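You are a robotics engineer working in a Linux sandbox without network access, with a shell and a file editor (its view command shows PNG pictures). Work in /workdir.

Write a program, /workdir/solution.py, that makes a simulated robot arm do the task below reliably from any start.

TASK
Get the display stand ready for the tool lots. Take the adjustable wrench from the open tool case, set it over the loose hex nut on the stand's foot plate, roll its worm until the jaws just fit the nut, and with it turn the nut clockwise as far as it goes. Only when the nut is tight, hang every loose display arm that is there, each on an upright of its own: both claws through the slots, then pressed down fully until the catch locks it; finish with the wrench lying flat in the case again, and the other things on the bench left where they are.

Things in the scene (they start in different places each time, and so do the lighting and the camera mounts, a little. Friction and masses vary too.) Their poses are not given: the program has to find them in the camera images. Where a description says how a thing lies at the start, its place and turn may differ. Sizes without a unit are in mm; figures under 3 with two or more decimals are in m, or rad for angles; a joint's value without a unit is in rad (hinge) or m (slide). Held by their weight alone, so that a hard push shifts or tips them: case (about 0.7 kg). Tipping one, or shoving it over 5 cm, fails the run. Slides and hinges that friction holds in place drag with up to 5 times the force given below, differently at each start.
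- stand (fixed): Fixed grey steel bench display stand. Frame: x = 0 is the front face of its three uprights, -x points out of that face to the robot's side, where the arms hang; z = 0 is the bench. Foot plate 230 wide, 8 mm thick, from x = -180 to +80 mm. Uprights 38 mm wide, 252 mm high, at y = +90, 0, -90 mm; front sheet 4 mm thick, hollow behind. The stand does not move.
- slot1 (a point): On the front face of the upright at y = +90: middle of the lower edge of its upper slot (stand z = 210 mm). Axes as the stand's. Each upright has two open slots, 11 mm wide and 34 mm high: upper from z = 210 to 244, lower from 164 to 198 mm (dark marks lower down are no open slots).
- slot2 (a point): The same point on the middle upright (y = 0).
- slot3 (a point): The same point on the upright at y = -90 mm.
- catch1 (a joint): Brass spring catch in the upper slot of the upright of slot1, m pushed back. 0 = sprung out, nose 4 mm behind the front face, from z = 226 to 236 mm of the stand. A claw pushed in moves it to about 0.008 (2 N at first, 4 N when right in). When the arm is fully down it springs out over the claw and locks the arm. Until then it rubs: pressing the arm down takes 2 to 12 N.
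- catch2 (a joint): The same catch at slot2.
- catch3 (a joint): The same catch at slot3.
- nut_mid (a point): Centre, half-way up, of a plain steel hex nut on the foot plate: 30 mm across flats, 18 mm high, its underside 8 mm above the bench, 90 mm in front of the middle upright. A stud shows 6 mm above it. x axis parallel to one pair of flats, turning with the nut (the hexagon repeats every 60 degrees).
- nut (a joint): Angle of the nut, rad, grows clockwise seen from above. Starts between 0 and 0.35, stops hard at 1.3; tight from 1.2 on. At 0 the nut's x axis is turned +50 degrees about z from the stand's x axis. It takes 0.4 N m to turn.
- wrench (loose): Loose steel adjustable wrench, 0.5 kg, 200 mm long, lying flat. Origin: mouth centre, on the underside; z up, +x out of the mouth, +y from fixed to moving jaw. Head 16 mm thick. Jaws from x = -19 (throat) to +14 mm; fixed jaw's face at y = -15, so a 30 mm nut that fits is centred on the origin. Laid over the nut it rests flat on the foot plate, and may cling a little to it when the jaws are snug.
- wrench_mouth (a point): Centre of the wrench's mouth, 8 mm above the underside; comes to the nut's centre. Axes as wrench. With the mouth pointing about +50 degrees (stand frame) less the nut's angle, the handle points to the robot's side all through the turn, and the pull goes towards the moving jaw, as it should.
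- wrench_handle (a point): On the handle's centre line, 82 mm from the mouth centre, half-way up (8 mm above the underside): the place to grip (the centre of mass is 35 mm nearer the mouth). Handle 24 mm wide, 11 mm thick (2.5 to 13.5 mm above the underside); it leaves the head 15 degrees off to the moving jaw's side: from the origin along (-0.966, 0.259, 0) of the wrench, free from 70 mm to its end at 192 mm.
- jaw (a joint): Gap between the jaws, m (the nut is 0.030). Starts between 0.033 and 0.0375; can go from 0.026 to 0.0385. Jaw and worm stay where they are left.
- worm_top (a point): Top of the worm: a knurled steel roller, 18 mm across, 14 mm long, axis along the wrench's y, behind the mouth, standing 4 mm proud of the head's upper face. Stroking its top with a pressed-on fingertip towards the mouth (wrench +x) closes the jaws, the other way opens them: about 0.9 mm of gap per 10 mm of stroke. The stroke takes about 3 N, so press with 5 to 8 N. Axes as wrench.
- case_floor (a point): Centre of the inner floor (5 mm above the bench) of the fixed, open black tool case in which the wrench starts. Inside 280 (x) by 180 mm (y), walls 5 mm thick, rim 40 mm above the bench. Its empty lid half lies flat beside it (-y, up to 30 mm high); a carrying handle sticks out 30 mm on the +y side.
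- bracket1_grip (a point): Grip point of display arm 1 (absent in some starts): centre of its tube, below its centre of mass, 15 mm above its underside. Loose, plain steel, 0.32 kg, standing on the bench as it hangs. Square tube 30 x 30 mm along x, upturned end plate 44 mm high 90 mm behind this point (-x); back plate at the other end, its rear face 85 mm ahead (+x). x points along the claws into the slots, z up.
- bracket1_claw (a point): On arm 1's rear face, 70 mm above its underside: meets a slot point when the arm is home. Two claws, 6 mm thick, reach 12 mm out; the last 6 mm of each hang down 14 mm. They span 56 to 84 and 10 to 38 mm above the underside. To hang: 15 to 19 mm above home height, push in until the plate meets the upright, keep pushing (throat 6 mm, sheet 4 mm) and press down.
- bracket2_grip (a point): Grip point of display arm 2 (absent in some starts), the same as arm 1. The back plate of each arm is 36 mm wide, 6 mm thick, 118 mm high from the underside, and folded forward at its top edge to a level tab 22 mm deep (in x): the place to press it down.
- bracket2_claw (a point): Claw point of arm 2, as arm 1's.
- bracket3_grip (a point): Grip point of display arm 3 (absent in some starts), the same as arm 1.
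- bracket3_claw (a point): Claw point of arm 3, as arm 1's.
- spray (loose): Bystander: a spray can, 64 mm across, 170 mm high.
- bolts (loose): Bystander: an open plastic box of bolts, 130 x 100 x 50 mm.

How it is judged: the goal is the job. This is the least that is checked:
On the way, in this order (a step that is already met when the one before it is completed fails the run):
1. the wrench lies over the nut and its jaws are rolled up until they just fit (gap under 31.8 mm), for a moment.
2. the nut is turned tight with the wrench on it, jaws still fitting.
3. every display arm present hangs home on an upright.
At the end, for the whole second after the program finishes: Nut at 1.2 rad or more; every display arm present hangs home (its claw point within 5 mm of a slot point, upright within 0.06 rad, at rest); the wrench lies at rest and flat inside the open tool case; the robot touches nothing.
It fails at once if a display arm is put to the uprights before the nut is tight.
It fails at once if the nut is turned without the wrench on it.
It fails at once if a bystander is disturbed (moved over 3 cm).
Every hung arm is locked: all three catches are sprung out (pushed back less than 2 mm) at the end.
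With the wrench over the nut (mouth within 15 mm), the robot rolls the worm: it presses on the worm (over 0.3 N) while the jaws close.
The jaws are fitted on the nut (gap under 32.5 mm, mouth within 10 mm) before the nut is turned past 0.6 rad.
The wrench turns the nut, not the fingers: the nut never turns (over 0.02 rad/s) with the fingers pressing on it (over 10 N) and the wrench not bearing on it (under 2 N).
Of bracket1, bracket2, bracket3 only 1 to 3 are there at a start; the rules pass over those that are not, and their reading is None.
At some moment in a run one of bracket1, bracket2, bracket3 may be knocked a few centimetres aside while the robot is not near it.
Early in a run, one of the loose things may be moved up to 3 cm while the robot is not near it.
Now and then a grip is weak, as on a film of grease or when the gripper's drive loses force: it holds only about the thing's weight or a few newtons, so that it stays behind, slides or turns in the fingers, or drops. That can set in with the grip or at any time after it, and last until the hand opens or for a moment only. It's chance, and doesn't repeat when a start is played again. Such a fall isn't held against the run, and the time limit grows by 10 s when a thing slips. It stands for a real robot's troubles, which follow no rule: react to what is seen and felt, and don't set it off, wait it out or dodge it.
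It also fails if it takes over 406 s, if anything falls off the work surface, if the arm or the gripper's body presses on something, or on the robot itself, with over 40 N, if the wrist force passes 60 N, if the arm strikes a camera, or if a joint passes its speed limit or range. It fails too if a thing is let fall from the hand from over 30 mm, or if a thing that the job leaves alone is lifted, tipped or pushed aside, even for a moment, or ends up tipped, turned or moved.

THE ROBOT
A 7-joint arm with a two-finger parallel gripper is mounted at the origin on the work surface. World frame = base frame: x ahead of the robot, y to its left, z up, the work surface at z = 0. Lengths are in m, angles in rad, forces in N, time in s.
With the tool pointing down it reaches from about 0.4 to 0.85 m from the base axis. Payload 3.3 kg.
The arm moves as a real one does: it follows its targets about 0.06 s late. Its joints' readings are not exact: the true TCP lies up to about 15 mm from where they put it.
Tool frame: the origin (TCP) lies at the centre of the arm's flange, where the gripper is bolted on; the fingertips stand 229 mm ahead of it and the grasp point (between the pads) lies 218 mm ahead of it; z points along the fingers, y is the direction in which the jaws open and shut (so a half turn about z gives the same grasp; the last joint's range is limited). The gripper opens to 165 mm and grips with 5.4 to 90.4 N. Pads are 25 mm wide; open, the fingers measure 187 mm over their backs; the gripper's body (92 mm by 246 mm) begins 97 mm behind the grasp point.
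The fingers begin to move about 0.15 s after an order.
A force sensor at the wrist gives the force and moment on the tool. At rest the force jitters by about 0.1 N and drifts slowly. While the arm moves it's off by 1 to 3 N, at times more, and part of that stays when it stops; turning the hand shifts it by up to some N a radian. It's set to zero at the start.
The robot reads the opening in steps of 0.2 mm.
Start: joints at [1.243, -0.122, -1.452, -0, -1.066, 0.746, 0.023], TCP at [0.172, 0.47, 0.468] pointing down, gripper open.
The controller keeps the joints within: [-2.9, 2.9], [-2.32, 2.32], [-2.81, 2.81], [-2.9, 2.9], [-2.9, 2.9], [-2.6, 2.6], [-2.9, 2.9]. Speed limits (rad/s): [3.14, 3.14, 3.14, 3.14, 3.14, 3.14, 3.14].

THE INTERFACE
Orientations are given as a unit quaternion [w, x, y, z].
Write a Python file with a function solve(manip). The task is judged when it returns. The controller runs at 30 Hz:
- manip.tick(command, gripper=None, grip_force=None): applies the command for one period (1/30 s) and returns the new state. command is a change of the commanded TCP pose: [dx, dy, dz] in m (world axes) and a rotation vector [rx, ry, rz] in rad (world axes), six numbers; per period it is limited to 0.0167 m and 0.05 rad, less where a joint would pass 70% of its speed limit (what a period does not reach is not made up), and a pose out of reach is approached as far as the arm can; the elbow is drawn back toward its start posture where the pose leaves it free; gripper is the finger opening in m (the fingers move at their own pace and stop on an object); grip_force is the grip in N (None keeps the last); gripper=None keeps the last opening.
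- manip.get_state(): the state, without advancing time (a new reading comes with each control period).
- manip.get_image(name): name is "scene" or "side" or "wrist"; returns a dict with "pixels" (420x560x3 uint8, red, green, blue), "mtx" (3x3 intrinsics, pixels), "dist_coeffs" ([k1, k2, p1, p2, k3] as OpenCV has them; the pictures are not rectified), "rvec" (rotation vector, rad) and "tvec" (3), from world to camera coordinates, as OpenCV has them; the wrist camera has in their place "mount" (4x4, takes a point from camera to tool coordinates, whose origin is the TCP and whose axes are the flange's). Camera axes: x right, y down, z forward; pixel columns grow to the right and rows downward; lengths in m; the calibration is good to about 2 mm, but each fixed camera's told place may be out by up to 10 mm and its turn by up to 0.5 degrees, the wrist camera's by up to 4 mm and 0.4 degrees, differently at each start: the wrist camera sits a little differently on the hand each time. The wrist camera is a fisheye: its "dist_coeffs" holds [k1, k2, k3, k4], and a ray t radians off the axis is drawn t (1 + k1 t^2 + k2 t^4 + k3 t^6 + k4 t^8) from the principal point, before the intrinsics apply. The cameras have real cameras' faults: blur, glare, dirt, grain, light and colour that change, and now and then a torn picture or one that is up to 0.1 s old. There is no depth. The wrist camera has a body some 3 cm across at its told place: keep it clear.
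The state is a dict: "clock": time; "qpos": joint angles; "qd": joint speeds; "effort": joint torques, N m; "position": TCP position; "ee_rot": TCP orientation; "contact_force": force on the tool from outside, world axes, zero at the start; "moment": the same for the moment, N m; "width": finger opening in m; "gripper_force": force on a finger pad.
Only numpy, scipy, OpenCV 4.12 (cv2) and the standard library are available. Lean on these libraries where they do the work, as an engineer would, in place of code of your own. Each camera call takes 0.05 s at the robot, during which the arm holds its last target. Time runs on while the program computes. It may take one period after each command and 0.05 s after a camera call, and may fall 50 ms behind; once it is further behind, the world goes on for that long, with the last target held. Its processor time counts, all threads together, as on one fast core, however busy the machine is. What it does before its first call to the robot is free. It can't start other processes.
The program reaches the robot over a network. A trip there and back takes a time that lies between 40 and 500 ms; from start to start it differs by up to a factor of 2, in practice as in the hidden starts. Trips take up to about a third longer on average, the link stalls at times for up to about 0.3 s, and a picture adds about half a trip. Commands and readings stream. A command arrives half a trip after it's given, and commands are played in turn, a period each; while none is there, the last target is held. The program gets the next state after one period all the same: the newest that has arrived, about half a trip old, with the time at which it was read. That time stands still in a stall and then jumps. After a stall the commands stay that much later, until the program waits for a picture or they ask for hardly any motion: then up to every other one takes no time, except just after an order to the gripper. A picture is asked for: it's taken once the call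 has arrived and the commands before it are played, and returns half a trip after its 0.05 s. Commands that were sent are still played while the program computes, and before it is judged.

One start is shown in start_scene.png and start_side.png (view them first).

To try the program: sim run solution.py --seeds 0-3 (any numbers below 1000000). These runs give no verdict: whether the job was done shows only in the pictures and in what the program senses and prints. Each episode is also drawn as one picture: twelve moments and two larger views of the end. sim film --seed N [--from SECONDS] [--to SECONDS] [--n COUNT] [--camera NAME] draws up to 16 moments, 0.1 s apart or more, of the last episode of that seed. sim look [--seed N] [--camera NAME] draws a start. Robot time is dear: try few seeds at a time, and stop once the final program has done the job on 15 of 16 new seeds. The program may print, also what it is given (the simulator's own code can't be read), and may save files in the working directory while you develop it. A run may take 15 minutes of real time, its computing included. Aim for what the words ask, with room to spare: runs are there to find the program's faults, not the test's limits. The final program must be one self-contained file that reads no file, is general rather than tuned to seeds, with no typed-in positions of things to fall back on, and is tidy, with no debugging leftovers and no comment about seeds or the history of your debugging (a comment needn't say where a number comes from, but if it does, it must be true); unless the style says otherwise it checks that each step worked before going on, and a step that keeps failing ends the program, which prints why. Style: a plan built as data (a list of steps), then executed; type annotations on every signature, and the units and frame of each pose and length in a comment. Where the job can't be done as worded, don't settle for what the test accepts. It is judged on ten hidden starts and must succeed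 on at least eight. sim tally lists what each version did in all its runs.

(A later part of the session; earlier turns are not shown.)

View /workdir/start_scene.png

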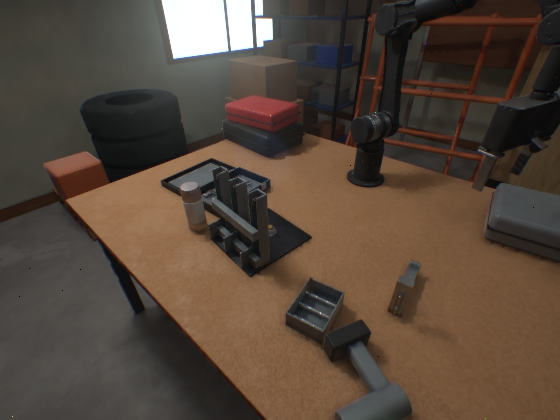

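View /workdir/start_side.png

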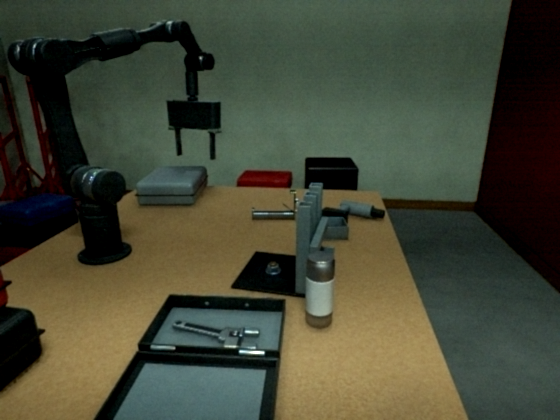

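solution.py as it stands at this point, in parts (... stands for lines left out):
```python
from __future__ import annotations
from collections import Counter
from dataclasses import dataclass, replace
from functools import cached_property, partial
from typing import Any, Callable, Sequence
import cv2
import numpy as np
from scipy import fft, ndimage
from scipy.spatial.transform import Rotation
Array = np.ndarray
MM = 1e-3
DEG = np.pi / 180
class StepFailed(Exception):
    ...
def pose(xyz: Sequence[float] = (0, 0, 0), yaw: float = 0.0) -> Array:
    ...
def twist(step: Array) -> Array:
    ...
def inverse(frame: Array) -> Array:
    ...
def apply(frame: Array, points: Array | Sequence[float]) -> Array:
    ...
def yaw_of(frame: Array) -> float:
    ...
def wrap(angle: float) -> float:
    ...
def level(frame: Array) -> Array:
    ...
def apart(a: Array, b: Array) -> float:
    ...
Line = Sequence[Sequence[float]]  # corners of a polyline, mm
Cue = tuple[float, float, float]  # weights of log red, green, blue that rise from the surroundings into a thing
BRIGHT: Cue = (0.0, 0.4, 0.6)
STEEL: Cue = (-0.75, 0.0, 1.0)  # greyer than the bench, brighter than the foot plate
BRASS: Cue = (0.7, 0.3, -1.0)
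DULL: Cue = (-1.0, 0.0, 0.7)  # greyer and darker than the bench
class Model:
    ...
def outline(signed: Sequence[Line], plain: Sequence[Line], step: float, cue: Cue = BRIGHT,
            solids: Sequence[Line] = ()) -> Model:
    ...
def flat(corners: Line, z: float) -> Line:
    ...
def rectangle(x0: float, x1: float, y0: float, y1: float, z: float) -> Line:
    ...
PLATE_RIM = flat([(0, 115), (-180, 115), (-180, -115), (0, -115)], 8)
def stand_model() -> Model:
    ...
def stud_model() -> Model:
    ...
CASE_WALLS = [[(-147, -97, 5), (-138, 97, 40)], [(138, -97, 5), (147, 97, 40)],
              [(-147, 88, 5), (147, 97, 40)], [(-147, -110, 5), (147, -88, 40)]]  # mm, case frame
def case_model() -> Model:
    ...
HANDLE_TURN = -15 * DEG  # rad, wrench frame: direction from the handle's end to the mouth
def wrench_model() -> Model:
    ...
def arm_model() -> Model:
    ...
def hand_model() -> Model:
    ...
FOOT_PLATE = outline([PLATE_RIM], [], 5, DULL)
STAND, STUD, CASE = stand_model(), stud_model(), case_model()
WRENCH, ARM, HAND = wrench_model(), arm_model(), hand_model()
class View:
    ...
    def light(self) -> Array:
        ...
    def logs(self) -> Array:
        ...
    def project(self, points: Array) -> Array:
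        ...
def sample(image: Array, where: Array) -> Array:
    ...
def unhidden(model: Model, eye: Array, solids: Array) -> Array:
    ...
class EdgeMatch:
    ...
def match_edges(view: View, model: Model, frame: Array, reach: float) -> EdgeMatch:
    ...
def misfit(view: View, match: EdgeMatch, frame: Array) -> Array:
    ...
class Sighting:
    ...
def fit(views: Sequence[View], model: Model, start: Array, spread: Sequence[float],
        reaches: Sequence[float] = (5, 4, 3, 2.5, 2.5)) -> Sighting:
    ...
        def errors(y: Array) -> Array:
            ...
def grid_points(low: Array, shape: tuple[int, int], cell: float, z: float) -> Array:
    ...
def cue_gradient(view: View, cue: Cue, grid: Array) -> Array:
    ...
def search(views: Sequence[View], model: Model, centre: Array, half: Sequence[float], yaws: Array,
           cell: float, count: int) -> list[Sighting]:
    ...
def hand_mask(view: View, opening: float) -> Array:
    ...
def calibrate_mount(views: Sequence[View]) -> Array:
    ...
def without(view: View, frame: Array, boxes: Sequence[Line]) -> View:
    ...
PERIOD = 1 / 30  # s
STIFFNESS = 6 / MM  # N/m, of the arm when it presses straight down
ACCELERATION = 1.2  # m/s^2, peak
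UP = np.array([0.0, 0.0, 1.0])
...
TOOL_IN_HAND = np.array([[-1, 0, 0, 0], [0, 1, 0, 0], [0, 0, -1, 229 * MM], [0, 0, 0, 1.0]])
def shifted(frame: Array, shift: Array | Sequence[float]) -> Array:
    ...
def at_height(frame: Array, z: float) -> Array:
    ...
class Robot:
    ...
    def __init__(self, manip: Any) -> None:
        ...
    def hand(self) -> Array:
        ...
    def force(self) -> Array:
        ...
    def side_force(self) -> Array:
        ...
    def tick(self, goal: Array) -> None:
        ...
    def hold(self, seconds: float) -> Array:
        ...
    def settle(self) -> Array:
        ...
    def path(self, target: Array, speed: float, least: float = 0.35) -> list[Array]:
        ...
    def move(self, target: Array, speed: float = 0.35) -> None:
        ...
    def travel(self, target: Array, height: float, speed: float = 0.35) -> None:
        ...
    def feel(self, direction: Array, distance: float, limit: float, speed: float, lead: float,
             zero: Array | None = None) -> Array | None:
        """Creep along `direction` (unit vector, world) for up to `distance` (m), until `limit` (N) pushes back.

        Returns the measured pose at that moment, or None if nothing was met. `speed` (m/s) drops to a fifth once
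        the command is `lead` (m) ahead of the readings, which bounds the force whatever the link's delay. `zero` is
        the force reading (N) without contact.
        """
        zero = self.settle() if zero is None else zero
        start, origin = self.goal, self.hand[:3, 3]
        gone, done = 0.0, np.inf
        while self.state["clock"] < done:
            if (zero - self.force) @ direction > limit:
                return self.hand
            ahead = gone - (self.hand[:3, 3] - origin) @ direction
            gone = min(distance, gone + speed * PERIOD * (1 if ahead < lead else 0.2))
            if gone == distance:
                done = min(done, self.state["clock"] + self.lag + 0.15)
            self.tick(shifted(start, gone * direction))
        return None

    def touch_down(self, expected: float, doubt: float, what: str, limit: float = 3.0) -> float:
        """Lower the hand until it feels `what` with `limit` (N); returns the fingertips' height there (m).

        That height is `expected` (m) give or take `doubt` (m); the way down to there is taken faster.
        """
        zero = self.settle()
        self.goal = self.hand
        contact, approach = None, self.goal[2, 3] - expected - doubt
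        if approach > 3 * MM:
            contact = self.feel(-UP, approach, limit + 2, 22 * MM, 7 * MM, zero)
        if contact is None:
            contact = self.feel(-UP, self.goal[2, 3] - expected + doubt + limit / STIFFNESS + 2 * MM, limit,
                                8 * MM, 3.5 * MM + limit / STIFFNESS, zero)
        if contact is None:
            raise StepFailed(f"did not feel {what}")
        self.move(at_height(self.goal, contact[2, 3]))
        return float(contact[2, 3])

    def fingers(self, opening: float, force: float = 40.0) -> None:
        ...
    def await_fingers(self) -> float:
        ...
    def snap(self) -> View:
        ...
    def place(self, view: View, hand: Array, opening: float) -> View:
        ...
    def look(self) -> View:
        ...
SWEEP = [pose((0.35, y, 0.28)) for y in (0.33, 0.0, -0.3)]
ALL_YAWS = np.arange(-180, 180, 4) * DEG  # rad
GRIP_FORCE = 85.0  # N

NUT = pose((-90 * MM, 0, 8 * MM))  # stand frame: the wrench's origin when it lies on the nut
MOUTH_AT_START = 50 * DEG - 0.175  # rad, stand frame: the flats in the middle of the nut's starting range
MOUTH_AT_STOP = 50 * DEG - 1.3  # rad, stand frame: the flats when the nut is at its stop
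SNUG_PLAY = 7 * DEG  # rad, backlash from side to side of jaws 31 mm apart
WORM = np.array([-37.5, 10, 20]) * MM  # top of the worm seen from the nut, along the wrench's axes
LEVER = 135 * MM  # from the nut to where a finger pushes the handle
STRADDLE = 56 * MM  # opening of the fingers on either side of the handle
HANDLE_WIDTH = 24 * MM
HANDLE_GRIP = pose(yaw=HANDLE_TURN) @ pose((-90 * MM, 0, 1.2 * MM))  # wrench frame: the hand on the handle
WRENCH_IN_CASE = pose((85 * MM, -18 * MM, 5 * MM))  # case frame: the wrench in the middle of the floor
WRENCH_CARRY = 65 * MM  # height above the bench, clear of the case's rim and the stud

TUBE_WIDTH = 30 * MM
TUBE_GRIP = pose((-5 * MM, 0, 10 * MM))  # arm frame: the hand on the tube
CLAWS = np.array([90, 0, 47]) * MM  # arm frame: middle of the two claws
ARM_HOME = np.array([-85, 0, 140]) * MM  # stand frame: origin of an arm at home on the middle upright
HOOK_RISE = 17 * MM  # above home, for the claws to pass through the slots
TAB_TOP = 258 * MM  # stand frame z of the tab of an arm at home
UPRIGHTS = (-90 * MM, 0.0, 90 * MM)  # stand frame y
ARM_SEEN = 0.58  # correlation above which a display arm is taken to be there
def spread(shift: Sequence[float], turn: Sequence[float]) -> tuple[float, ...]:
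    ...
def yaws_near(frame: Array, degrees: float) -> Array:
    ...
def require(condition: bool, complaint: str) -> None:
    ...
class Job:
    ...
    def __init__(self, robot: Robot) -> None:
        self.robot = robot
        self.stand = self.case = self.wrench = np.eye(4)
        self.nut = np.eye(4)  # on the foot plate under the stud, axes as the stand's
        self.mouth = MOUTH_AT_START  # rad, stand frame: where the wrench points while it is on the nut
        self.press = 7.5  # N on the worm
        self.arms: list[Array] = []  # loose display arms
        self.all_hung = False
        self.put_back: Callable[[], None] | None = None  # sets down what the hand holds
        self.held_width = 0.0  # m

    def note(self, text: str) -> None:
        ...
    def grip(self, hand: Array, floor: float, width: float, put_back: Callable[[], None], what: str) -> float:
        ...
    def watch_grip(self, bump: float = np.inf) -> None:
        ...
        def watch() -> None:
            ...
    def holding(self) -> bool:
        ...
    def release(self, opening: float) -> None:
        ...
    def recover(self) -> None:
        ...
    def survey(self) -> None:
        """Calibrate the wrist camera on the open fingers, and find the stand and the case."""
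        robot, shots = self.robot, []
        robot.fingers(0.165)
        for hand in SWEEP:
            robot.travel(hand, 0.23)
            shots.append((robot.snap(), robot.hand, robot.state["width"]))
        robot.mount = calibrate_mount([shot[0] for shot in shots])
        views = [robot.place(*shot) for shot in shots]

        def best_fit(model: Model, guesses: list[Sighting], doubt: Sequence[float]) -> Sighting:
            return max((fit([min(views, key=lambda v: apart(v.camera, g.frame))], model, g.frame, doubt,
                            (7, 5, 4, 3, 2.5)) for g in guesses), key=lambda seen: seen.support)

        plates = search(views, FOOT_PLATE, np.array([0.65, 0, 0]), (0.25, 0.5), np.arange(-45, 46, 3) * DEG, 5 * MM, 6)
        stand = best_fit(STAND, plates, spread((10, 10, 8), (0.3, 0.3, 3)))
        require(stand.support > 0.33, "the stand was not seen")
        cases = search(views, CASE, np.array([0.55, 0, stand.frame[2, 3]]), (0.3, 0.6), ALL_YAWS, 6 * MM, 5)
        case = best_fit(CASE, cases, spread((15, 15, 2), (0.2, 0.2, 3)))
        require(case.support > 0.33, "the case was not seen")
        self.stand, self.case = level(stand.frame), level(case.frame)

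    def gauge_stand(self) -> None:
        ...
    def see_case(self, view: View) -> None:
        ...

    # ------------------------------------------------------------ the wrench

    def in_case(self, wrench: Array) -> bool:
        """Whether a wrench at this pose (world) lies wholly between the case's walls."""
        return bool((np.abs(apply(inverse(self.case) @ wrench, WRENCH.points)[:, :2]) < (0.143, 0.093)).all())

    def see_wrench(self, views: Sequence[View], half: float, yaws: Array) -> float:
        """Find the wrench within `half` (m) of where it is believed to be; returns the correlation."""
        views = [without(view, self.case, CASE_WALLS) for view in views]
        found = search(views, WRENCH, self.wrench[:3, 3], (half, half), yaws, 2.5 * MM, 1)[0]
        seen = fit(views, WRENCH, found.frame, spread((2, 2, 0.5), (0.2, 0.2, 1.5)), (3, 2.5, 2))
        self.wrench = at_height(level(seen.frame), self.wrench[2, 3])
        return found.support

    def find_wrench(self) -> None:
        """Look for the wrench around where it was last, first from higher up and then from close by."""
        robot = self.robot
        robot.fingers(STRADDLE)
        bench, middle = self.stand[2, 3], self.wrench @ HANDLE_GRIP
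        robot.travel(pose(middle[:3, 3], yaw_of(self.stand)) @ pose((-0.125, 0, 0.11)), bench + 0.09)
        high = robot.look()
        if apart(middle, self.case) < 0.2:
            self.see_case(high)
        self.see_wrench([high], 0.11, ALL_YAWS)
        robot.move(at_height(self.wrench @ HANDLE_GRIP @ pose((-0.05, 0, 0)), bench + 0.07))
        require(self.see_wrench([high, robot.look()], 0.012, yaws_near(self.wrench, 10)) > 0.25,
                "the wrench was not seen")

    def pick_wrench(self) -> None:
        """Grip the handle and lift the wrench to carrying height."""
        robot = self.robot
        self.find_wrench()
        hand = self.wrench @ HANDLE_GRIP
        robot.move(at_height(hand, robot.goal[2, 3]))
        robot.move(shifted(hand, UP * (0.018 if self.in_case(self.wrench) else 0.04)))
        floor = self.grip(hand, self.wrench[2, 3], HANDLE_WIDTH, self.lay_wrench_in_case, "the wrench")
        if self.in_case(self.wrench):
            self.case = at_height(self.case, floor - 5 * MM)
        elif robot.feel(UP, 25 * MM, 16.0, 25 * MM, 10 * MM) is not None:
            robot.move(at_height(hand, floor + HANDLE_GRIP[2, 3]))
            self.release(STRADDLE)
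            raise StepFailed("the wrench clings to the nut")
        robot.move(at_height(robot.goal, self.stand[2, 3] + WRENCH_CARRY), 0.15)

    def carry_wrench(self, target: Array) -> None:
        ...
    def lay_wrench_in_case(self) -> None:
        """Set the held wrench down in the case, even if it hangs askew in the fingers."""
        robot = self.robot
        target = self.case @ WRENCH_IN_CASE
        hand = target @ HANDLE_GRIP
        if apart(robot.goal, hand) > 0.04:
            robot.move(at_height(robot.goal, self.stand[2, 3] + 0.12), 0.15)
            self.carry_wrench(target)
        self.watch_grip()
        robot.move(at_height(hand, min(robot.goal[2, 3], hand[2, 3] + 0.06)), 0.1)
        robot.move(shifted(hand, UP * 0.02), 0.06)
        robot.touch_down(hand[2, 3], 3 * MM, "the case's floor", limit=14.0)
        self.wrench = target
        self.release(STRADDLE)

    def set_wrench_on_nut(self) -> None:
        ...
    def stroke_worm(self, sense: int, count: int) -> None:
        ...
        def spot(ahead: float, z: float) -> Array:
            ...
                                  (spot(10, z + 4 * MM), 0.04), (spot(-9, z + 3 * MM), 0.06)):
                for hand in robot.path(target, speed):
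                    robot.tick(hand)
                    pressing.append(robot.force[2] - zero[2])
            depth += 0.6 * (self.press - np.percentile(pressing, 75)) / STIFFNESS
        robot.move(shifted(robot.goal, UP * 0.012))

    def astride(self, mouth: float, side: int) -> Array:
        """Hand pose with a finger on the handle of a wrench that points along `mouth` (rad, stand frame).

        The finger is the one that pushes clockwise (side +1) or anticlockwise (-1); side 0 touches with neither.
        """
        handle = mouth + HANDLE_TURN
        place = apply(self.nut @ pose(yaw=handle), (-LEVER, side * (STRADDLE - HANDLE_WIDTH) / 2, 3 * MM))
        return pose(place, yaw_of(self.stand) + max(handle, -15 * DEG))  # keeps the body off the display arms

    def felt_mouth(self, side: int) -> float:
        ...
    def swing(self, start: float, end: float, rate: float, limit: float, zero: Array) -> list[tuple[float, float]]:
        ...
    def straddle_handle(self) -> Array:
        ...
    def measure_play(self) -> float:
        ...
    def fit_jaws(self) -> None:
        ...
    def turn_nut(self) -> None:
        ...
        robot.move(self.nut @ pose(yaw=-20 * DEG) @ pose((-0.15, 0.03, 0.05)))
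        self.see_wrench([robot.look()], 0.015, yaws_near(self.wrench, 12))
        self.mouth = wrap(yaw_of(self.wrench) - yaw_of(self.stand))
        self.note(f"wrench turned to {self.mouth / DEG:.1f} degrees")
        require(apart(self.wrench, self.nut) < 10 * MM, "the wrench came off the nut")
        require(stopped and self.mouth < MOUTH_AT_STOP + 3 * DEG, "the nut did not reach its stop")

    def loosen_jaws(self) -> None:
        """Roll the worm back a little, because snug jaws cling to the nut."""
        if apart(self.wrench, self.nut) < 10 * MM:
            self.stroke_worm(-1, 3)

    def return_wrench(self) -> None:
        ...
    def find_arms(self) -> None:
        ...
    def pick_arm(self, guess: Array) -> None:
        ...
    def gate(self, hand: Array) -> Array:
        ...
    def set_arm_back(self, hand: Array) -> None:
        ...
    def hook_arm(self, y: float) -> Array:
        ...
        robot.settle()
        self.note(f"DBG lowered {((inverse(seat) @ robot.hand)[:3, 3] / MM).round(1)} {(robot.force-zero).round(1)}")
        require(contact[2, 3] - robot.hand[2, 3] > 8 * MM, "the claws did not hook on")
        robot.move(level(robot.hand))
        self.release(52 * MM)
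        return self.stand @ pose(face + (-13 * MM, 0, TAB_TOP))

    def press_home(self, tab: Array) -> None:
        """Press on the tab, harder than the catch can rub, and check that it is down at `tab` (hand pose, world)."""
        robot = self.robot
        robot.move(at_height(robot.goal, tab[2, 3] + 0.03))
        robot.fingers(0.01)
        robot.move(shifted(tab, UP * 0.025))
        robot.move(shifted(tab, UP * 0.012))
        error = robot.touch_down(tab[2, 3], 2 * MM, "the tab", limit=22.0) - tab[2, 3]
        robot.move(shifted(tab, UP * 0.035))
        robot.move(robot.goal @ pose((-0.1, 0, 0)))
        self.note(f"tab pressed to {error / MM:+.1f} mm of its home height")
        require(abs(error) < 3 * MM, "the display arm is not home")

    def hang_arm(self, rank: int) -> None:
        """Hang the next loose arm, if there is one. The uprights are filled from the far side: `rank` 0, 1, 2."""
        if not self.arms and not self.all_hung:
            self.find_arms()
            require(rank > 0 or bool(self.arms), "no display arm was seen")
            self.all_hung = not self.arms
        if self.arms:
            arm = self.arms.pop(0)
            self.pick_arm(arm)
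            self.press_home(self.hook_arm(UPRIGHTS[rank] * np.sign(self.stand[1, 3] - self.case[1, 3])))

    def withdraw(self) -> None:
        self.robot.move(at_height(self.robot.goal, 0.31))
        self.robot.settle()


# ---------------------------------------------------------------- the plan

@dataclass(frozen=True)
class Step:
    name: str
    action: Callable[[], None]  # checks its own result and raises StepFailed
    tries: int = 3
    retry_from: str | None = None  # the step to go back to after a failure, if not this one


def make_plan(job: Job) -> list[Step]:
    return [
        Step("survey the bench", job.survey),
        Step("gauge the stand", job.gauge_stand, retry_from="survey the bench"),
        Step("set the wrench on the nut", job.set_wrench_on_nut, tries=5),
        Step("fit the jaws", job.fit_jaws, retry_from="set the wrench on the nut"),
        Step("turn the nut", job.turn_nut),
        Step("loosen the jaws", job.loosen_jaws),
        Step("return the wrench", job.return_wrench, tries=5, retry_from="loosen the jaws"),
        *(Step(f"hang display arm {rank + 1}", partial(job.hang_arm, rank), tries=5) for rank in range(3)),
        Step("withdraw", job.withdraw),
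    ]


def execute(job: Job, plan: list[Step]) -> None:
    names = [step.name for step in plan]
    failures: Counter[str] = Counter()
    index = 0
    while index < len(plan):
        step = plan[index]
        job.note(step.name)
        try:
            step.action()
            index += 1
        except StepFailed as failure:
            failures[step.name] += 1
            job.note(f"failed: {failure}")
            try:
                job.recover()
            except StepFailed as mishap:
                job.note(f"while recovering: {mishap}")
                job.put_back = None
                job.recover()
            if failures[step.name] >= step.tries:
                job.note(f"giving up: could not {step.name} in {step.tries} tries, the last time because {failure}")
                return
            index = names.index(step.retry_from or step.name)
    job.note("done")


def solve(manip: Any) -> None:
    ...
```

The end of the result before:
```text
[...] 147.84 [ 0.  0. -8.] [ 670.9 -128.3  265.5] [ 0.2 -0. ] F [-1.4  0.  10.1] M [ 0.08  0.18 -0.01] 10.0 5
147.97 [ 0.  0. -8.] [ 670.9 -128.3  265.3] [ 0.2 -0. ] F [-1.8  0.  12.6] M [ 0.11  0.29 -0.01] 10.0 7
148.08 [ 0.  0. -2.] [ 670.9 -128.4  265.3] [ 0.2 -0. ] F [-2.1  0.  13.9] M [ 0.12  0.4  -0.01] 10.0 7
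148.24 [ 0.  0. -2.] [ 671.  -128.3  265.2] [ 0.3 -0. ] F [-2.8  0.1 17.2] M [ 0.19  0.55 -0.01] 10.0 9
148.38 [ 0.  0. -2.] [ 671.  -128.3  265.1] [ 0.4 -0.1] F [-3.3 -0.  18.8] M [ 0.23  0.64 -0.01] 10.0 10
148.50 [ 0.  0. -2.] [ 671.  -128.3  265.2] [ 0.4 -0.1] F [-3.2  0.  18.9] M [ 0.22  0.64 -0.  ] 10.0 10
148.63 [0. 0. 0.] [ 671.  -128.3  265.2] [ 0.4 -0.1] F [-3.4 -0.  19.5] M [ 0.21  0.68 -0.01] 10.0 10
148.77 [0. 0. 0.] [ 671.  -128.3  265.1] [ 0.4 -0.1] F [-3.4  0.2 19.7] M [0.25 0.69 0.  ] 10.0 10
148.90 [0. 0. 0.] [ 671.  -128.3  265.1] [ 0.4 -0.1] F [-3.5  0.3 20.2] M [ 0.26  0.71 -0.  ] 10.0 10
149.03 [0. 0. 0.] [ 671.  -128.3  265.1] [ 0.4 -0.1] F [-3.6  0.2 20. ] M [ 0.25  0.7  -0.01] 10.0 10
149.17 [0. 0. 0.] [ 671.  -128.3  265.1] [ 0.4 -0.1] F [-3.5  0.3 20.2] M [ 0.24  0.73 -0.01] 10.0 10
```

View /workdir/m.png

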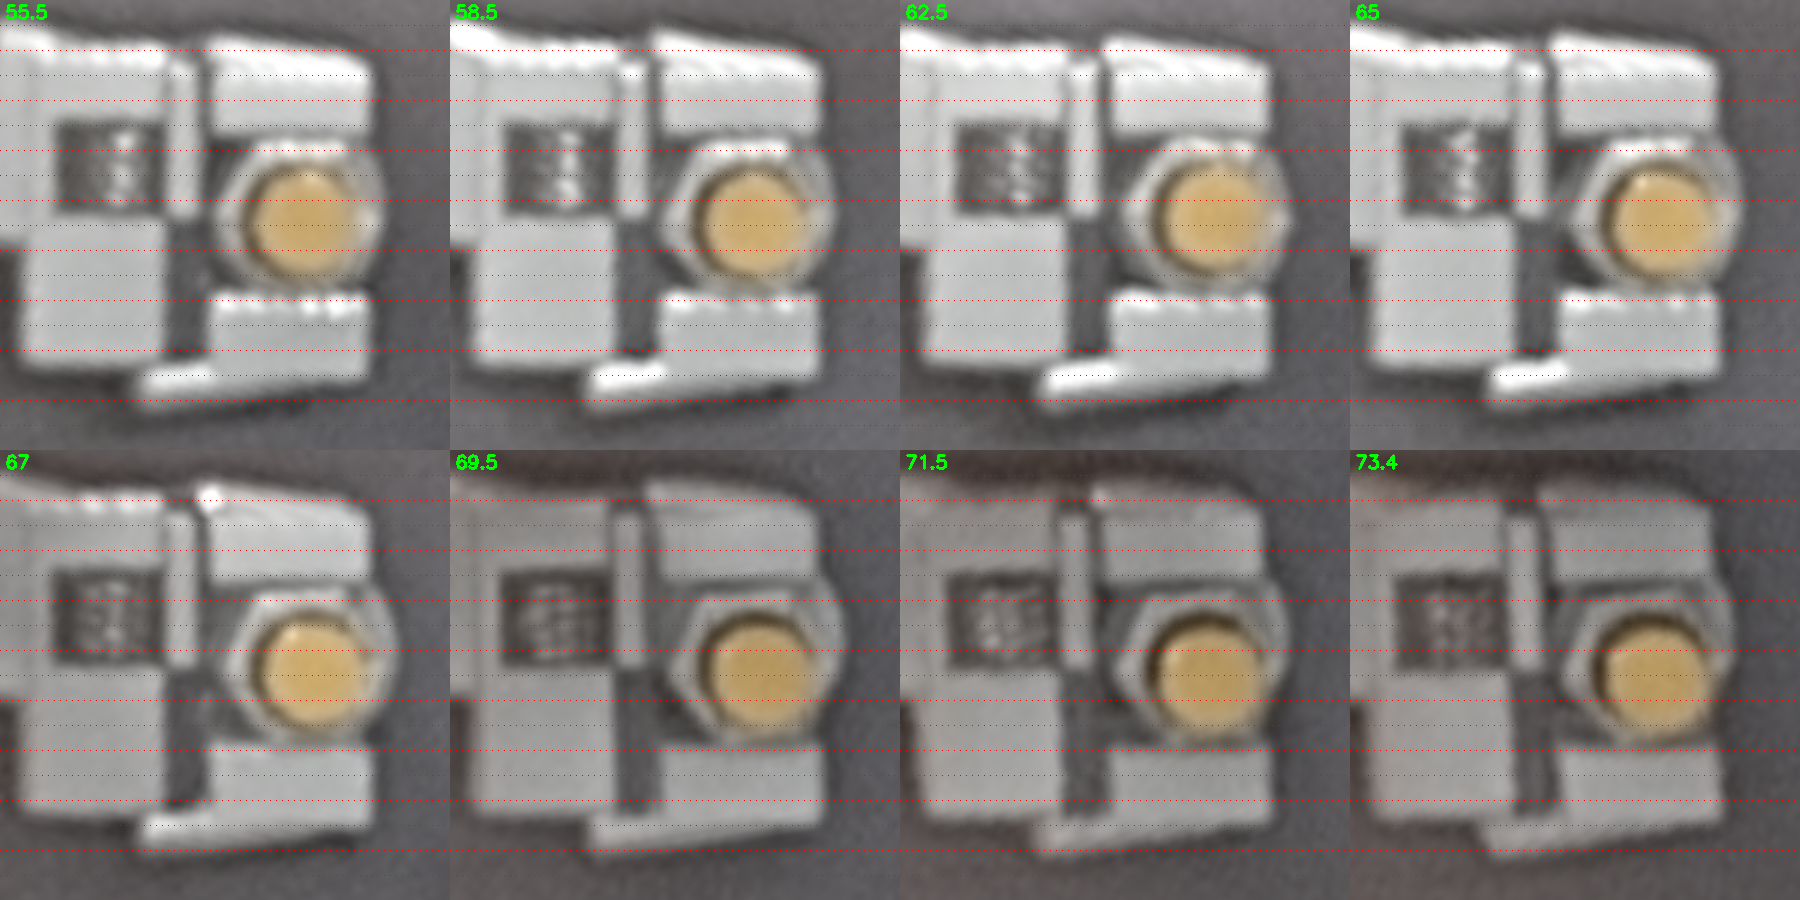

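```bash
cd /workdir; python3 - <<'E'
def sub(s,a,b,n=1):
    assert s.count(a)>=1,a
    return s.replace(a,b)
s=open('src/d_robot.py').read()
s=sub(s,'''            contact = self.feel(-UP, self.goal[2, 3] - expected + doubt + limit / STIFFNESS + 2 * MM, limit,
                                8 * MM, 3.5 * MM + limit / STIFFNESS, zero)''','''            give = 3.5 * MM + 1.3 * limit / STIFFNESS
            contact = self.feel(-UP, self.goal[2, 3] - expected + doubt + give, limit, 8 * MM, give, zero)''')
s=sub(s,"contact = self.feel(-UP, approach, limit + 2, 22 * MM, 7 * MM, zero)","contact = self.feel(-UP, approach, limit + 2, 22 * MM, 7 * MM, zero, linger=False)")
s=sub(s,"zero: Array | None = None) -> Array | None:","zero: Array | None = None, linger: bool = True) -> Array | None:")
s=sub(s,"the force reading (N) without contact.","the force reading (N) without contact. With `linger` it waits for the readings of the last stretch.")
s=sub(s,'self.state["clock"] + self.lag + 0.15)','self.state["clock"] + linger * (self.lag + 0.15))')
open('src/d_robot.py','w').write(s)

s=open('src/e_job.py').read()
s=sub(s,"SNUG_PLAY = 7 * DEG","SNUG_PLAY = 8 * DEG")
s=sub(s,'''LEVER = 135 * MM  # from the nut to where a finger pushes the handle
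STRADDLE = 56 * MM  # opening of the fingers on either side of the handle
HANDLE_WIDTH = 24 * MM
''','''HANDLE_WIDTH = 24 * MM
HANDLE_OPENING = 56 * MM  # of the fingers, to grip the handle or let it go
LEVER = 150 * MM  # from the nut to where a finger pushes the handle
STRADDLE = 80 * MM  # opening of the fingers on either side of the handle, to feel its backlash
PAD_ASIDE = (STRADDLE - HANDLE_WIDTH) / 2  # from the handle's centre line to the hand when one of them touches it
BACK_ASIDE = -22 * MM  # the same when the back of the shut fingers pushes it clockwise
''')
s=s.replace("robot.fingers(STRADDLE)","robot.fingers(HANDLE_OPENING)").replace("self.release(STRADDLE)","self.release(HANDLE_OPENING)")
s=sub(s,"(0.3, 0.6), ALL_YAWS, 6 * MM, 5)","(0.3, 0.6), facing, 6 * MM, 5)")
s=sub(s,"        plates = search(views, FOOT_PLATE, np.array([0.65, 0, 0]), (0.25, 0.5), np.arange(-45, 46, 3) * DEG, 5 * MM, 6)","        facing = yaws_near(np.eye(4), 60)  # both face the robot\n        plates = search(views, FOOT_PLATE, np.array([0.65, 0, 0]), (0.25, 0.5), facing, 5 * MM, 6)")
a=s.index("    def see_wrench");b=s.index("    def find_wrench")
s=s[:a]+'''    def see_wrench(self, views: Sequence[View], half: float, degrees: float, far: bool = False) -> float:
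        """Find the wrench within `half` (m) and some `degrees` of where it is believed to be; returns the correlation.

        With `far`, a clearly better match further off, in any direction, is taken instead.
        """
        views = [without(view, self.case, CASE_WALLS) for view in views]
        centre = self.wrench[:3, 3]
        found = search(views, WRENCH, centre, (half, half), yaws_near(self.wrench, degrees), 2.5 * MM, 1)[0]
        if far:
            other = search(views, WRENCH, centre, (0.16, 0.16), ALL_YAWS, 3 * MM, 1)[0]
            found = other if other.support > found.support + 0.1 else found
        seen = fit(views, WRENCH, found.frame, spread((2, 2, 0.5), (0.2, 0.2, 1.5)), (3, 2.5, 2))
        self.wrench = at_height(level(seen.frame), centre[2])
        return found.support

'''+s[b:]
s=sub(s,"self.see_wrench([high], 0.11, ALL_YAWS)","self.see_wrench([high], 0.04, 26, far=True)")
s=sub(s,'''robot.look()], 0.012, yaws_near(self.wrench, 10)) > 0.25,
                "the''','''robot.look()], 0.012, 10) > 0.25, "the''')
a=s.index("    def astride");b=s.index("    def loosen_jaws")
s=s[:a]+'''    def by_handle(self, mouth: float, aside: float) -> Array:
        """Hand pose `aside` (m) to the left of the handle of a wrench that points along `mouth` (rad, stand frame)."""
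        handle = mouth + HANDLE_TURN
        place = apply(self.nut @ pose(yaw=handle), (-LEVER, aside, 3 * MM))
        return pose(place, yaw_of(self.stand) + max(handle, 0.4 * handle))  # keeps the body off the display arms

    def felt_mouth(self, aside: float) -> float:
        """Where the wrench points (rad, stand frame) if the measured hand is `aside` (m) to the handle's left."""
        x, y = (inverse(self.nut) @ self.robot.hand)[:2, 3]
        return float(np.arctan2(-y, -x) + np.arcsin(aside / np.hypot(x, y)) - HANDLE_TURN)

    def felt_torque(self, zero: Array) -> float:
        """Clockwise torque (N m) that the fingers put on the nut; `zero` is the side force (N) without contact."""
        return float(np.cross(self.robot.hand[:3, 3] - self.nut[:3, 3], self.robot.side_force - zero)[2])

    def swing(self, start: float, end: float, aside: float, rate: float, limit: float, zero: Array) -> Array:
        """Push the handle from `start` to `end` (mouth angles, rad, stand frame) at `rate` (rad/s), or until the
        torque passes `limit` (N m). Returns rows of angle felt (rad) and torque (N m) in the sense of the push."""
        robot, readings = self.robot, []
        sense = np.sign(start - end)
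        robot.move(self.by_handle(start, aside), 0.08)
        for mouth in np.arange(start, end, -sense * rate * PERIOD):
            robot.tick(self.by_handle(mouth, aside))
            readings.append((self.felt_mouth(aside), sense * self.felt_torque(zero)))
            if readings[-1][1] > limit:
                break
        return np.array(readings)

    def lower_by_handle(self, hand: Array, opening: float) -> Array:
        """Come down beside the handle to `hand` (world) with an `opening` (m); returns the side force (N) there."""
        robot = self.robot
        robot.fingers(opening, GRIP_FORCE)
        robot.move(at_height(robot.goal, max(robot.goal[2, 3], self.nut[2, 3] + 0.03)))
        robot.move(at_height(hand, robot.goal[2, 3]))
        robot.await_fingers()
        robot.move(shifted(hand, UP * 0.015))
        require(robot.feel(-UP, 0.015, 6.0, 22 * MM, 7 * MM) is None, "a finger came down on the handle")
        return robot.side_force

    def measure_play(self) -> float:
        """Backlash (rad) of the wrench on the nut from side to side; `self.mouth` becomes the middle of it."""
        robot = self.robot
        zero = self.lower_by_handle(self.by_handle(self.mouth, 0), STRADDLE)
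        self.swing(self.mouth + 6 * DEG, self.mouth - 13 * DEG, PAD_ASIDE, 14 * DEG, 3.5, zero)
        robot.settle()
        clockwise, drag = self.felt_mouth(PAD_ASIDE), self.felt_torque(zero)
        readings = self.swing(clockwise - 2 * DEG, clockwise + 28 * DEG, -PAD_ASIDE, 6 * DEG, max(0.3, 0.6 * drag), zero)
        play = readings[-1, 0] - clockwise
        robot.settle()  # the nut may give way while the last commands are played
        end = self.felt_mouth(-PAD_ASIDE)
        self.mouth = end - play / 2
        robot.move(self.by_handle(end, 0), 0.08)
        self.note(f"DBG cw {clockwise/DEG:.1f} end {end/DEG:.1f} drag {drag:.2f} {(readings[::4]/(DEG,1)).round(2).tolist()}")
        return play

    def fit_jaws(self) -> None:
        """Roll the worm until the backlash shows that the jaws just fit."""
        robot, strokes, last_play = self.robot, 5, 26 * DEG
        for _ in range(4):
            self.stroke_worm(+1, strokes)
            play = self.measure_play()
            self.note(f"backlash {play / DEG:.1f} degrees")
            if play < SNUG_PLAY:
                return
            # Jaws that close askew stall on the nut's corners, so square the wrench up before rolling on.
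            robot.move(self.by_handle(self.mouth + play / 2 + DEG, PAD_ASIDE), 0.08)
            robot.move(self.by_handle(self.mouth - DEG, PAD_ASIDE), 0.02)
            robot.move(self.by_handle(self.mouth, 0), 0.08)
            if play > last_play - 2 * DEG:
                self.press = min(self.press + 3.5, 18.0)  # the fingertip only skidded
            strokes, last_play = 2 + int(play / (9 * DEG)), play
        raise StepFailed("the jaws do not close on the nut")

    def turn_nut(self) -> None:
        """Push the handle clockwise with the shut fingers until the nut meets its stop."""
        robot = self.robot
        zero = self.lower_by_handle(self.by_handle(self.mouth + 8 * DEG, BACK_ASIDE), 0.0)
        slow_from = min(MOUTH_AT_STOP + 2 * DEG, self.mouth)
        readings = self.swing(self.mouth + 4 * DEG, slow_from, BACK_ASIDE, 14 * DEG, 4.2, zero)
        drag = readings[-30:, 1].max()
        self.note(f"DBG {(readings[::10]/(DEG,1)).round(1).tolist()}")
        require(drag < 4.2, "the nut will not turn")
        readings = self.swing(slow_from, MOUTH_AT_STOP - 32 * DEG, BACK_ASIDE, 5 * DEG, drag + 1.2, zero)
        self.note(f"DBG drag {drag:.1f} {(readings[::6]/(DEG,1)).round(1).tolist()}")
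        self.mouth, torque = readings[-1]
        self.wrench = self.nut @ pose(yaw=self.mouth)
        robot.move(self.by_handle(self.mouth + 5 * DEG, BACK_ASIDE), 0.06)
        robot.move(shifted(robot.goal, UP * 0.04))
        robot.move(self.nut @ pose(yaw=-20 * DEG) @ pose((-0.15, 0.03, 0.05)))
        self.see_wrench([robot.look()], 0.015, 12)
        self.mouth = wrap(yaw_of(self.wrench) - yaw_of(self.stand))
        self.note(f"wrench turned to {self.mouth / DEG:.1f} degrees, torque from {drag:.1f} to {torque:.1f} N m")
        require(apart(self.wrench, self.nut) < 10 * MM, "the wrench came off the nut")
        require(torque > drag + 1.2 and self.mouth < MOUTH_AT_STOP + 3 * DEG, "the nut did not reach its stop")

'''+s[b:]
a=s.index("    def press_home");b=s.index("    def withdraw")
s=s[:a]+'''    def hang_arm(self, rank: int) -> None:
        """Hook on the next loose arm, if there is one. The uprights are filled from the far side: `rank` 0, 1, 2."""
        if rank in self.tabs or self.all_hung:
            return
        if not self.arms:
            self.find_arms()
            require(rank > 0 or bool(self.arms), "no display arm was seen")
            self.all_hung = not self.arms
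        if self.arms:
            self.pick_arm(self.arms.pop(0))
            self.tabs[rank] = self.hook_arm(UPRIGHTS[rank] * np.sign(self.stand[1, 3] - self.case[1, 3]))

    def press_home(self, rank: int) -> None:
        """Press on a hooked arm's tab, harder than the catch can rub, until it stands still at its home height."""
        if rank not in self.tabs:
            return
        robot, tab = self.robot, self.tabs.pop(rank)
        robot.move(at_height(robot.goal, tab[2, 3] + 0.03))
        robot.fingers(0.01)
        robot.move(shifted(tab, UP * 0.025))
        robot.move(shifted(tab, UP * 0.016))
        error = robot.touch_down(tab[2, 3], 2 * MM, "the tab", limit=20.0) - tab[2, 3]
        if error > MM:
            robot.move(shifted(tab, UP * (error + 2 * MM)))
            error = robot.touch_down(tab[2, 3], error, "the tab", limit=32.0) - tab[2, 3]
        robot.move(shifted(tab, UP * 0.035))
        robot.move(robot.goal @ pose((-0.1, 0, 0)))
        self.note(f"tab pressed to {error / MM:+.1f} mm of its home height")
        require(error > -4 * MM, "there is no display arm on the upright")
        self.tabs[rank] = tab
        require(error < 3 * MM, "the display arm does not go all the way down")

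'''+s[b:]
s=sub(s,"        self.all_hung = False\n","        self.tabs: dict[int, Array] = {}  # for each hooked arm, the hand pose that presses it home\n        self.all_hung = False\n")
a=s.index("def make_plan");b=s.index("def execute")
s=s[:a]+'''def make_plan(job: Job) -> list[Step]:
    plan = [
        Step("survey the bench", job.survey),
        Step("gauge the stand", job.gauge_stand, retry_from="survey the bench"),
        Step("set the wrench on the nut", job.set_wrench_on_nut, tries=5),
        Step("fit the jaws", job.fit_jaws, retry_from="set the wrench on the nut"),
        Step("turn the nut", job.turn_nut),
        Step("loosen the jaws", job.loosen_jaws),
        Step("return the wrench", job.return_wrench, tries=5, retry_from="loosen the jaws"),
    ]
    for rank in range(len(UPRIGHTS)):
        hang = Step(f"hang display arm {rank + 1}", partial(job.hang_arm, rank), tries=5)
        plan += [hang, Step(f"press display arm {rank + 1} home", partial(job.press_home, rank), retry_from=hang.name)]
    return plan + [Step("withdraw", job.withdraw)]


'''+s[b:]
open('src/e_job.py','w').write(s)
E
cat > run.sh <<'E'
#!/bin/bash
# build solution.py and the recording copy, then run the given seeds side by side
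cd /workdir; cat src/[a-z]_*.py > solution.py
for s in "$@"; do (cat solution.py; sed "s#run_%d.pkl' % (_tm.time() \* 1e3)#r$s.pkl'#" rec.txt) > dev$s.py; (sim run dev$s.py --seeds $s > d/out$s.txt 2>&1; rm dev$s.py) & done; wait
for s in "$@"; do cat d/out$s.txt | cut -c1-330; done
E
time ./run.sh 6 5
```

```text
seed 6: ran (153.72 s, 1.12 s of it while the program computed)
  peaks (forces smoothed over 0.04 s; joint_speed as a share of its limit): {'wrist_N': 25.28, 'joint_speed': 0.39}
  printed:
       0.0 s  survey the bench
             search FOOT_PLATE [(1.02, 710, -40, -2), (0.78, 570, -335, -2)]
             search CASE [(0.81, 532, -312, -8), (0.44, 556, -144, -8)]
       6.2 s  gauge the stand
             fit STAND 0.51 moved [-0.4, -2.3, 0.1, -0.3, -0.3, -0.3]
      13.8 s  set the wrench on the nut
             search CASE [(0.81, 523, -321, -5), (0.38, 519, -369, -5)]
             fit CASE 0.38 moved [-2.1, -2.5, -1.3, 0.2, 0.0, 0.8]
             search WRENCH [(0.41, 606, -360, 7), (0.22, 603, -385, -29)]
             search WRENCH [(0.43, 608, -361, 8), (0.26, 503, -355, 176)]
             fit WRENCH 0.37 moved [0.3, 0.1, 0.0, -0.0, -0.0, -0.8]
             search WRENCH [(0.41, 606, -362, 4)]
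             fit WRENCH 0.37 moved [1.7, 0.3, 0.0, -0.0, 0.0, 0.5]
             fit WRENCH 0.36 moved [0.9, 0.9, 0.1, -0.0, -0.0, -0.1]
             fit STUD 0.73 moved [1.4, 2.1, 0.0, -0.0, 0.0, 0.0]
      32.6 s  fit the jaws
      60.6 s  DBG cw 27.4 end 33.6 drag -0.00 [[23.53, -0.12], [25.24, -0.03], [25.73, 0.01], [25.88, 0.0], [26.53, 0.01], [27.48, 0.07], [28.45, 0.15], [29.03, 0.13], [30.05, 0.12], [30.73, 0.18], [31.54, 0.3]]
      60.6 s  backlash 4.3 degrees
      60.6 s  turn the nut
      68.7 s  DBG [[38.6, -0.0], [34.8, -0.0], [30.5, 0.2], [25.5, 0.2], [21.8, 0.7], [17.7, 1.1], [13.2, 1.2], [8.6, 1.3], [4.1, 1.3], [-0.4, 1.4], [-4.9, 1.4], [-9.5, 1.5], [-12.9, 1.5]]
      73.4 s  DBG drag 1.5 [[-18.4, 1.7], [-18.9, 1.6], [-19.4, 1.6], [-20.3, 1.7], [-21.4, 1.7], [-22.4, 1.7], [-23.2, 1.7], [-24.2, 1.8], [-25.2, 1.8], [-26.1, 1.8], [-27.0, 1.9], [-27.9, 1.9], [-28.8, 1.9], [-29.7, 2.0], [-30.6, 2.0], [-31.5, 2.0], [-32.3, 2.0], [-33.2, 2.0], [-34.2, 2.1], [-35.0, 2.1], [-35.5, 2.3], [-36.2, 
             search WRENCH [(0.53, 605, -32, -38)]
             fit WRENCH 0.39 moved [0.1, -0.5, 0.0, 0.0, 0.0, 0.4]
      75.8 s  wrench turned to -35.9 degrees, torque from 1.5 to 2.8 N m
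      75.8 s  loosen the jaws
      88.8 s  return the wrench
             search WRENCH [(0.63, 609, -32, -37), (0.26, 642, -52, -31)]
             search WRENCH [(0.68, 612, -33, -36), (0.43, 522, 123, 124)]
             fit WRENCH 0.36 moved [-1.3, 0.1, 0.0, 0.0, -0.0, -0.1]
             search WRENCH [(0.48, 609, -33, -37)]
             fit WRENCH 0.35 moved [1.1, 0.4, 0.0, 0.0, 0.0, -0.0]
             search CASE [(0.78, 527, -318, -6), (0.38, 519, -366, -4)]
             fit CASE 0.44 moved [-8.9, -8.8, -0.3, 0.0, 0.0, -0.3]
             search WRENCH [(0.39, 599, -348, 4), (0.2, 584, -311, -6)]
             search WRENCH [(0.39, 600, -346, 4), (0.3, 588, -301, -4)]
             fit WRENCH 0.39 moved [0.3, 0.3, 0.0, -0.0, -0.0, -0.1]
             search WRENCH [(0.4, 600, -350, -5)]
             fit WRENCH 0.39 moved [-1.2, -0.2, 0.0, 0.0, -0.0, 0.3]
     113.1 s  hang display arm 1
             search ARM [(0.83, 456, 398, 12), (0.43, 420, 390, -168), (0.43, 576, 470, -128), (0.42, 524, 414, 12), (0.41, 616, 70, -4), (0.4, 592, 454, -148)]
     119.7 s  1 loose display arm(s)
             search ARM [(0.78, 459, 401, 14), (0.54, 501, 413, 16)]
             fit ARM 0.45 moved [0.3, -0.9, 0.1, 0.0, -0.0, 0.8]
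             fit ARM 0.24 moved [0.5, -0.8, 0.0, 0.1, -0.0, -0.2]
             fit STAND 0.44 moved [0.7, 0.2, -1.4, -0.3, -0.4, -0.5]
     136.0 s  DBG pushed [ 4.2  0.2 16.7]
     138.5 s  DBG lowered [ 4.9 -1.   0.6] [-11.7  -0.    9. ]
     139.7 s  press display arm 1 home
     145.7 s  tab pressed to +0.2 mm of its home height
     145.7 s  hang display arm 2
             search ARM [(0.41, 544, 18, 88), (0.41, 732, 30, -52), (0.41, 616, 70, -4), (0.4, 732, -66, -56), (0.38, 544, -10, 92), (0.36, 732, 254, 164)]
     151.1 s  0 loose display arm(s)
     151.1 s  press display arm 2 home
     151.1 s  hang display arm 3
     151.1 s  press display arm 3 home
     151.1 s  withdraw
     152.2 s  done
seed 6 drawn, picture: /workdir/pics/film_13_6.png
1 run
seed 5: ran (105.12 s, 0.53 s of it while the program computed)
  peaks (forces smoothed over 0.04 s; joint_speed as a share of its limit): {'wrist_N': 29.01, 'joint_speed': 0.41}
  printed:
       0.0 s  survey the bench
             search FOOT_PLATE [(1.03, 690, 5, -2), (0.74, 490, -335, -10)]
             search CASE [(0.79, 454, -312, -12), (0.39, 610, 222, 8)]
       6.5 s  gauge the stand
             fit STAND 0.55 moved [-2.9, 0.6, 0.4, -0.2, -0.3, 0.1]
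      14.1 s  set the wrench on the nut
             search CASE [(0.77, 446, -319, -10), (0.34, 438, -371, -10)]
             fit CASE 0.62 moved [-4.2, -2.7, -0.1, 0.0, 0.0, -3.4]
             search WRENCH [(0.54, 523, -338, -16), (0.37, 553, -318, -10)]
             search WRENCH [(0.54, 522, -338, -16), (0.39, 552, -314, -8)]
             fit WRENCH 0.5 moved [-0.7, -0.4, -0.0, -0.0, -0.0, 1.1]
             search WRENCH [(0.44, 522, -340, -16)]
             fit WRENCH 0.41 moved [0.2, 0.8, 0.0, -0.0, 0.0, 1.4]
             fit WRENCH 0.36 moved [0.9, 0.3, -0.0, -0.0, 0.0, -0.1]
             fit STUD 0.53 moved [-1.5, -2.6, -0.0, 0.0, -0.0, -0.0]
      33.9 s  fit the jaws
      63.3 s  DBG cw 27.5 end 36.1 drag -0.01 [[21.43, 0.03], [24.59, 0.0], [25.72, -0.01], [25.95, 0.04], [26.71, 0.01], [27.01, 0.01], [27.58, 0.01], [28.11, 0.09], [29.34, 0.2], [30.21, 0.21], [31.06, 0.22], [31.71, 0.18], [32.44, 0.2], [33.07, 0.28]]
      63.3 s  backlash 5.7 degrees
      63.3 s  turn the nut
      71.8 s  DBG [[41.1, 0.0], [37.0, 0.1], [33.4, 0.1], [28.5, 0.1], [24.1, 0.2], [21.0, 0.3], [16.7, 1.1], [12.5, 1.2], [7.8, 1.3], [3.6, 1.6], [-0.6, 1.7], [-5.1, 1.7], [-9.7, 1.9]]
      77.7 s  DBG drag 2.0 [[-18.1, 2.2], [-18.6, 2.2], [-19.0, 2.2], [-19.8, 2.2], [-20.5, 2.2], [-21.5, 2.3], [-22.4, 2.3], [-23.2, 2.3], [-24.1, 2.4], [-25.0, 2.4], [-25.9, 2.4], [-26.8, 2.5], [-27.6, 2.5], [-28.6, 2.5], [-29.0, 2.4], [-30.0, 2.5], [-30.8, 2.6], [-31.7, 2.6], [-32.6, 2.7], [-33.4, 2.7], [-34.3, 2.7], [-35.1, 
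             search WRENCH [(0.53, 587, 17, -46)]
             fit WRENCH 0.38 moved [-1.6, 1.1, 0.0, -0.0, 0.0, -1.0]
      80.3 s  wrench turned to -43.5 degrees, torque from 2.0 to 3.2 N m
      80.3 s  failed: the wrench came off the nut
      82.8 s  turn the nut
      87.7 s  DBG [[-35.3, 0.0]]
      88.2 s  DBG drag 0.1 [[-40.3, 1.3]]
             search WRENCH [(0.52, 587, 17, -45)]
             fit WRENCH 0.39 moved [-1.9, 0.3, 0.0, 0.0, -0.0, -0.9]
      90.3 s  wrench turned to -43.3 degrees, torque from 0.1 to 1.3 N m
      90.3 s  failed: the wrench came off the nut
      92.9 s  turn the nut
      97.8 s  DBG [[-35.0, -0.0]]
      98.5 s  DBG drag 0.1 [[-39.9, 0.7], [-40.2, 1.2]]
             search WRENCH [(0.53, 587, 17, -45)]
             fit WRENCH 0.37 moved [-1.8, 0.7, 0.0, 0.0, 0.0, -0.8]
     100.8 s  wrench turned to -43.0 degrees, torque from 0.1 to 1.3 N m
     100.8 s  failed: the wrench came off the nut
     103.5 s  giving up: could not turn the nut in 3 tries, the last time because the wrench came off the nut
seed 5 drawn, picture: /workdir/pics/film_14_5.png
1 run

real	3m2.128s
user	0m0.075s
sys	0m0.030s
```

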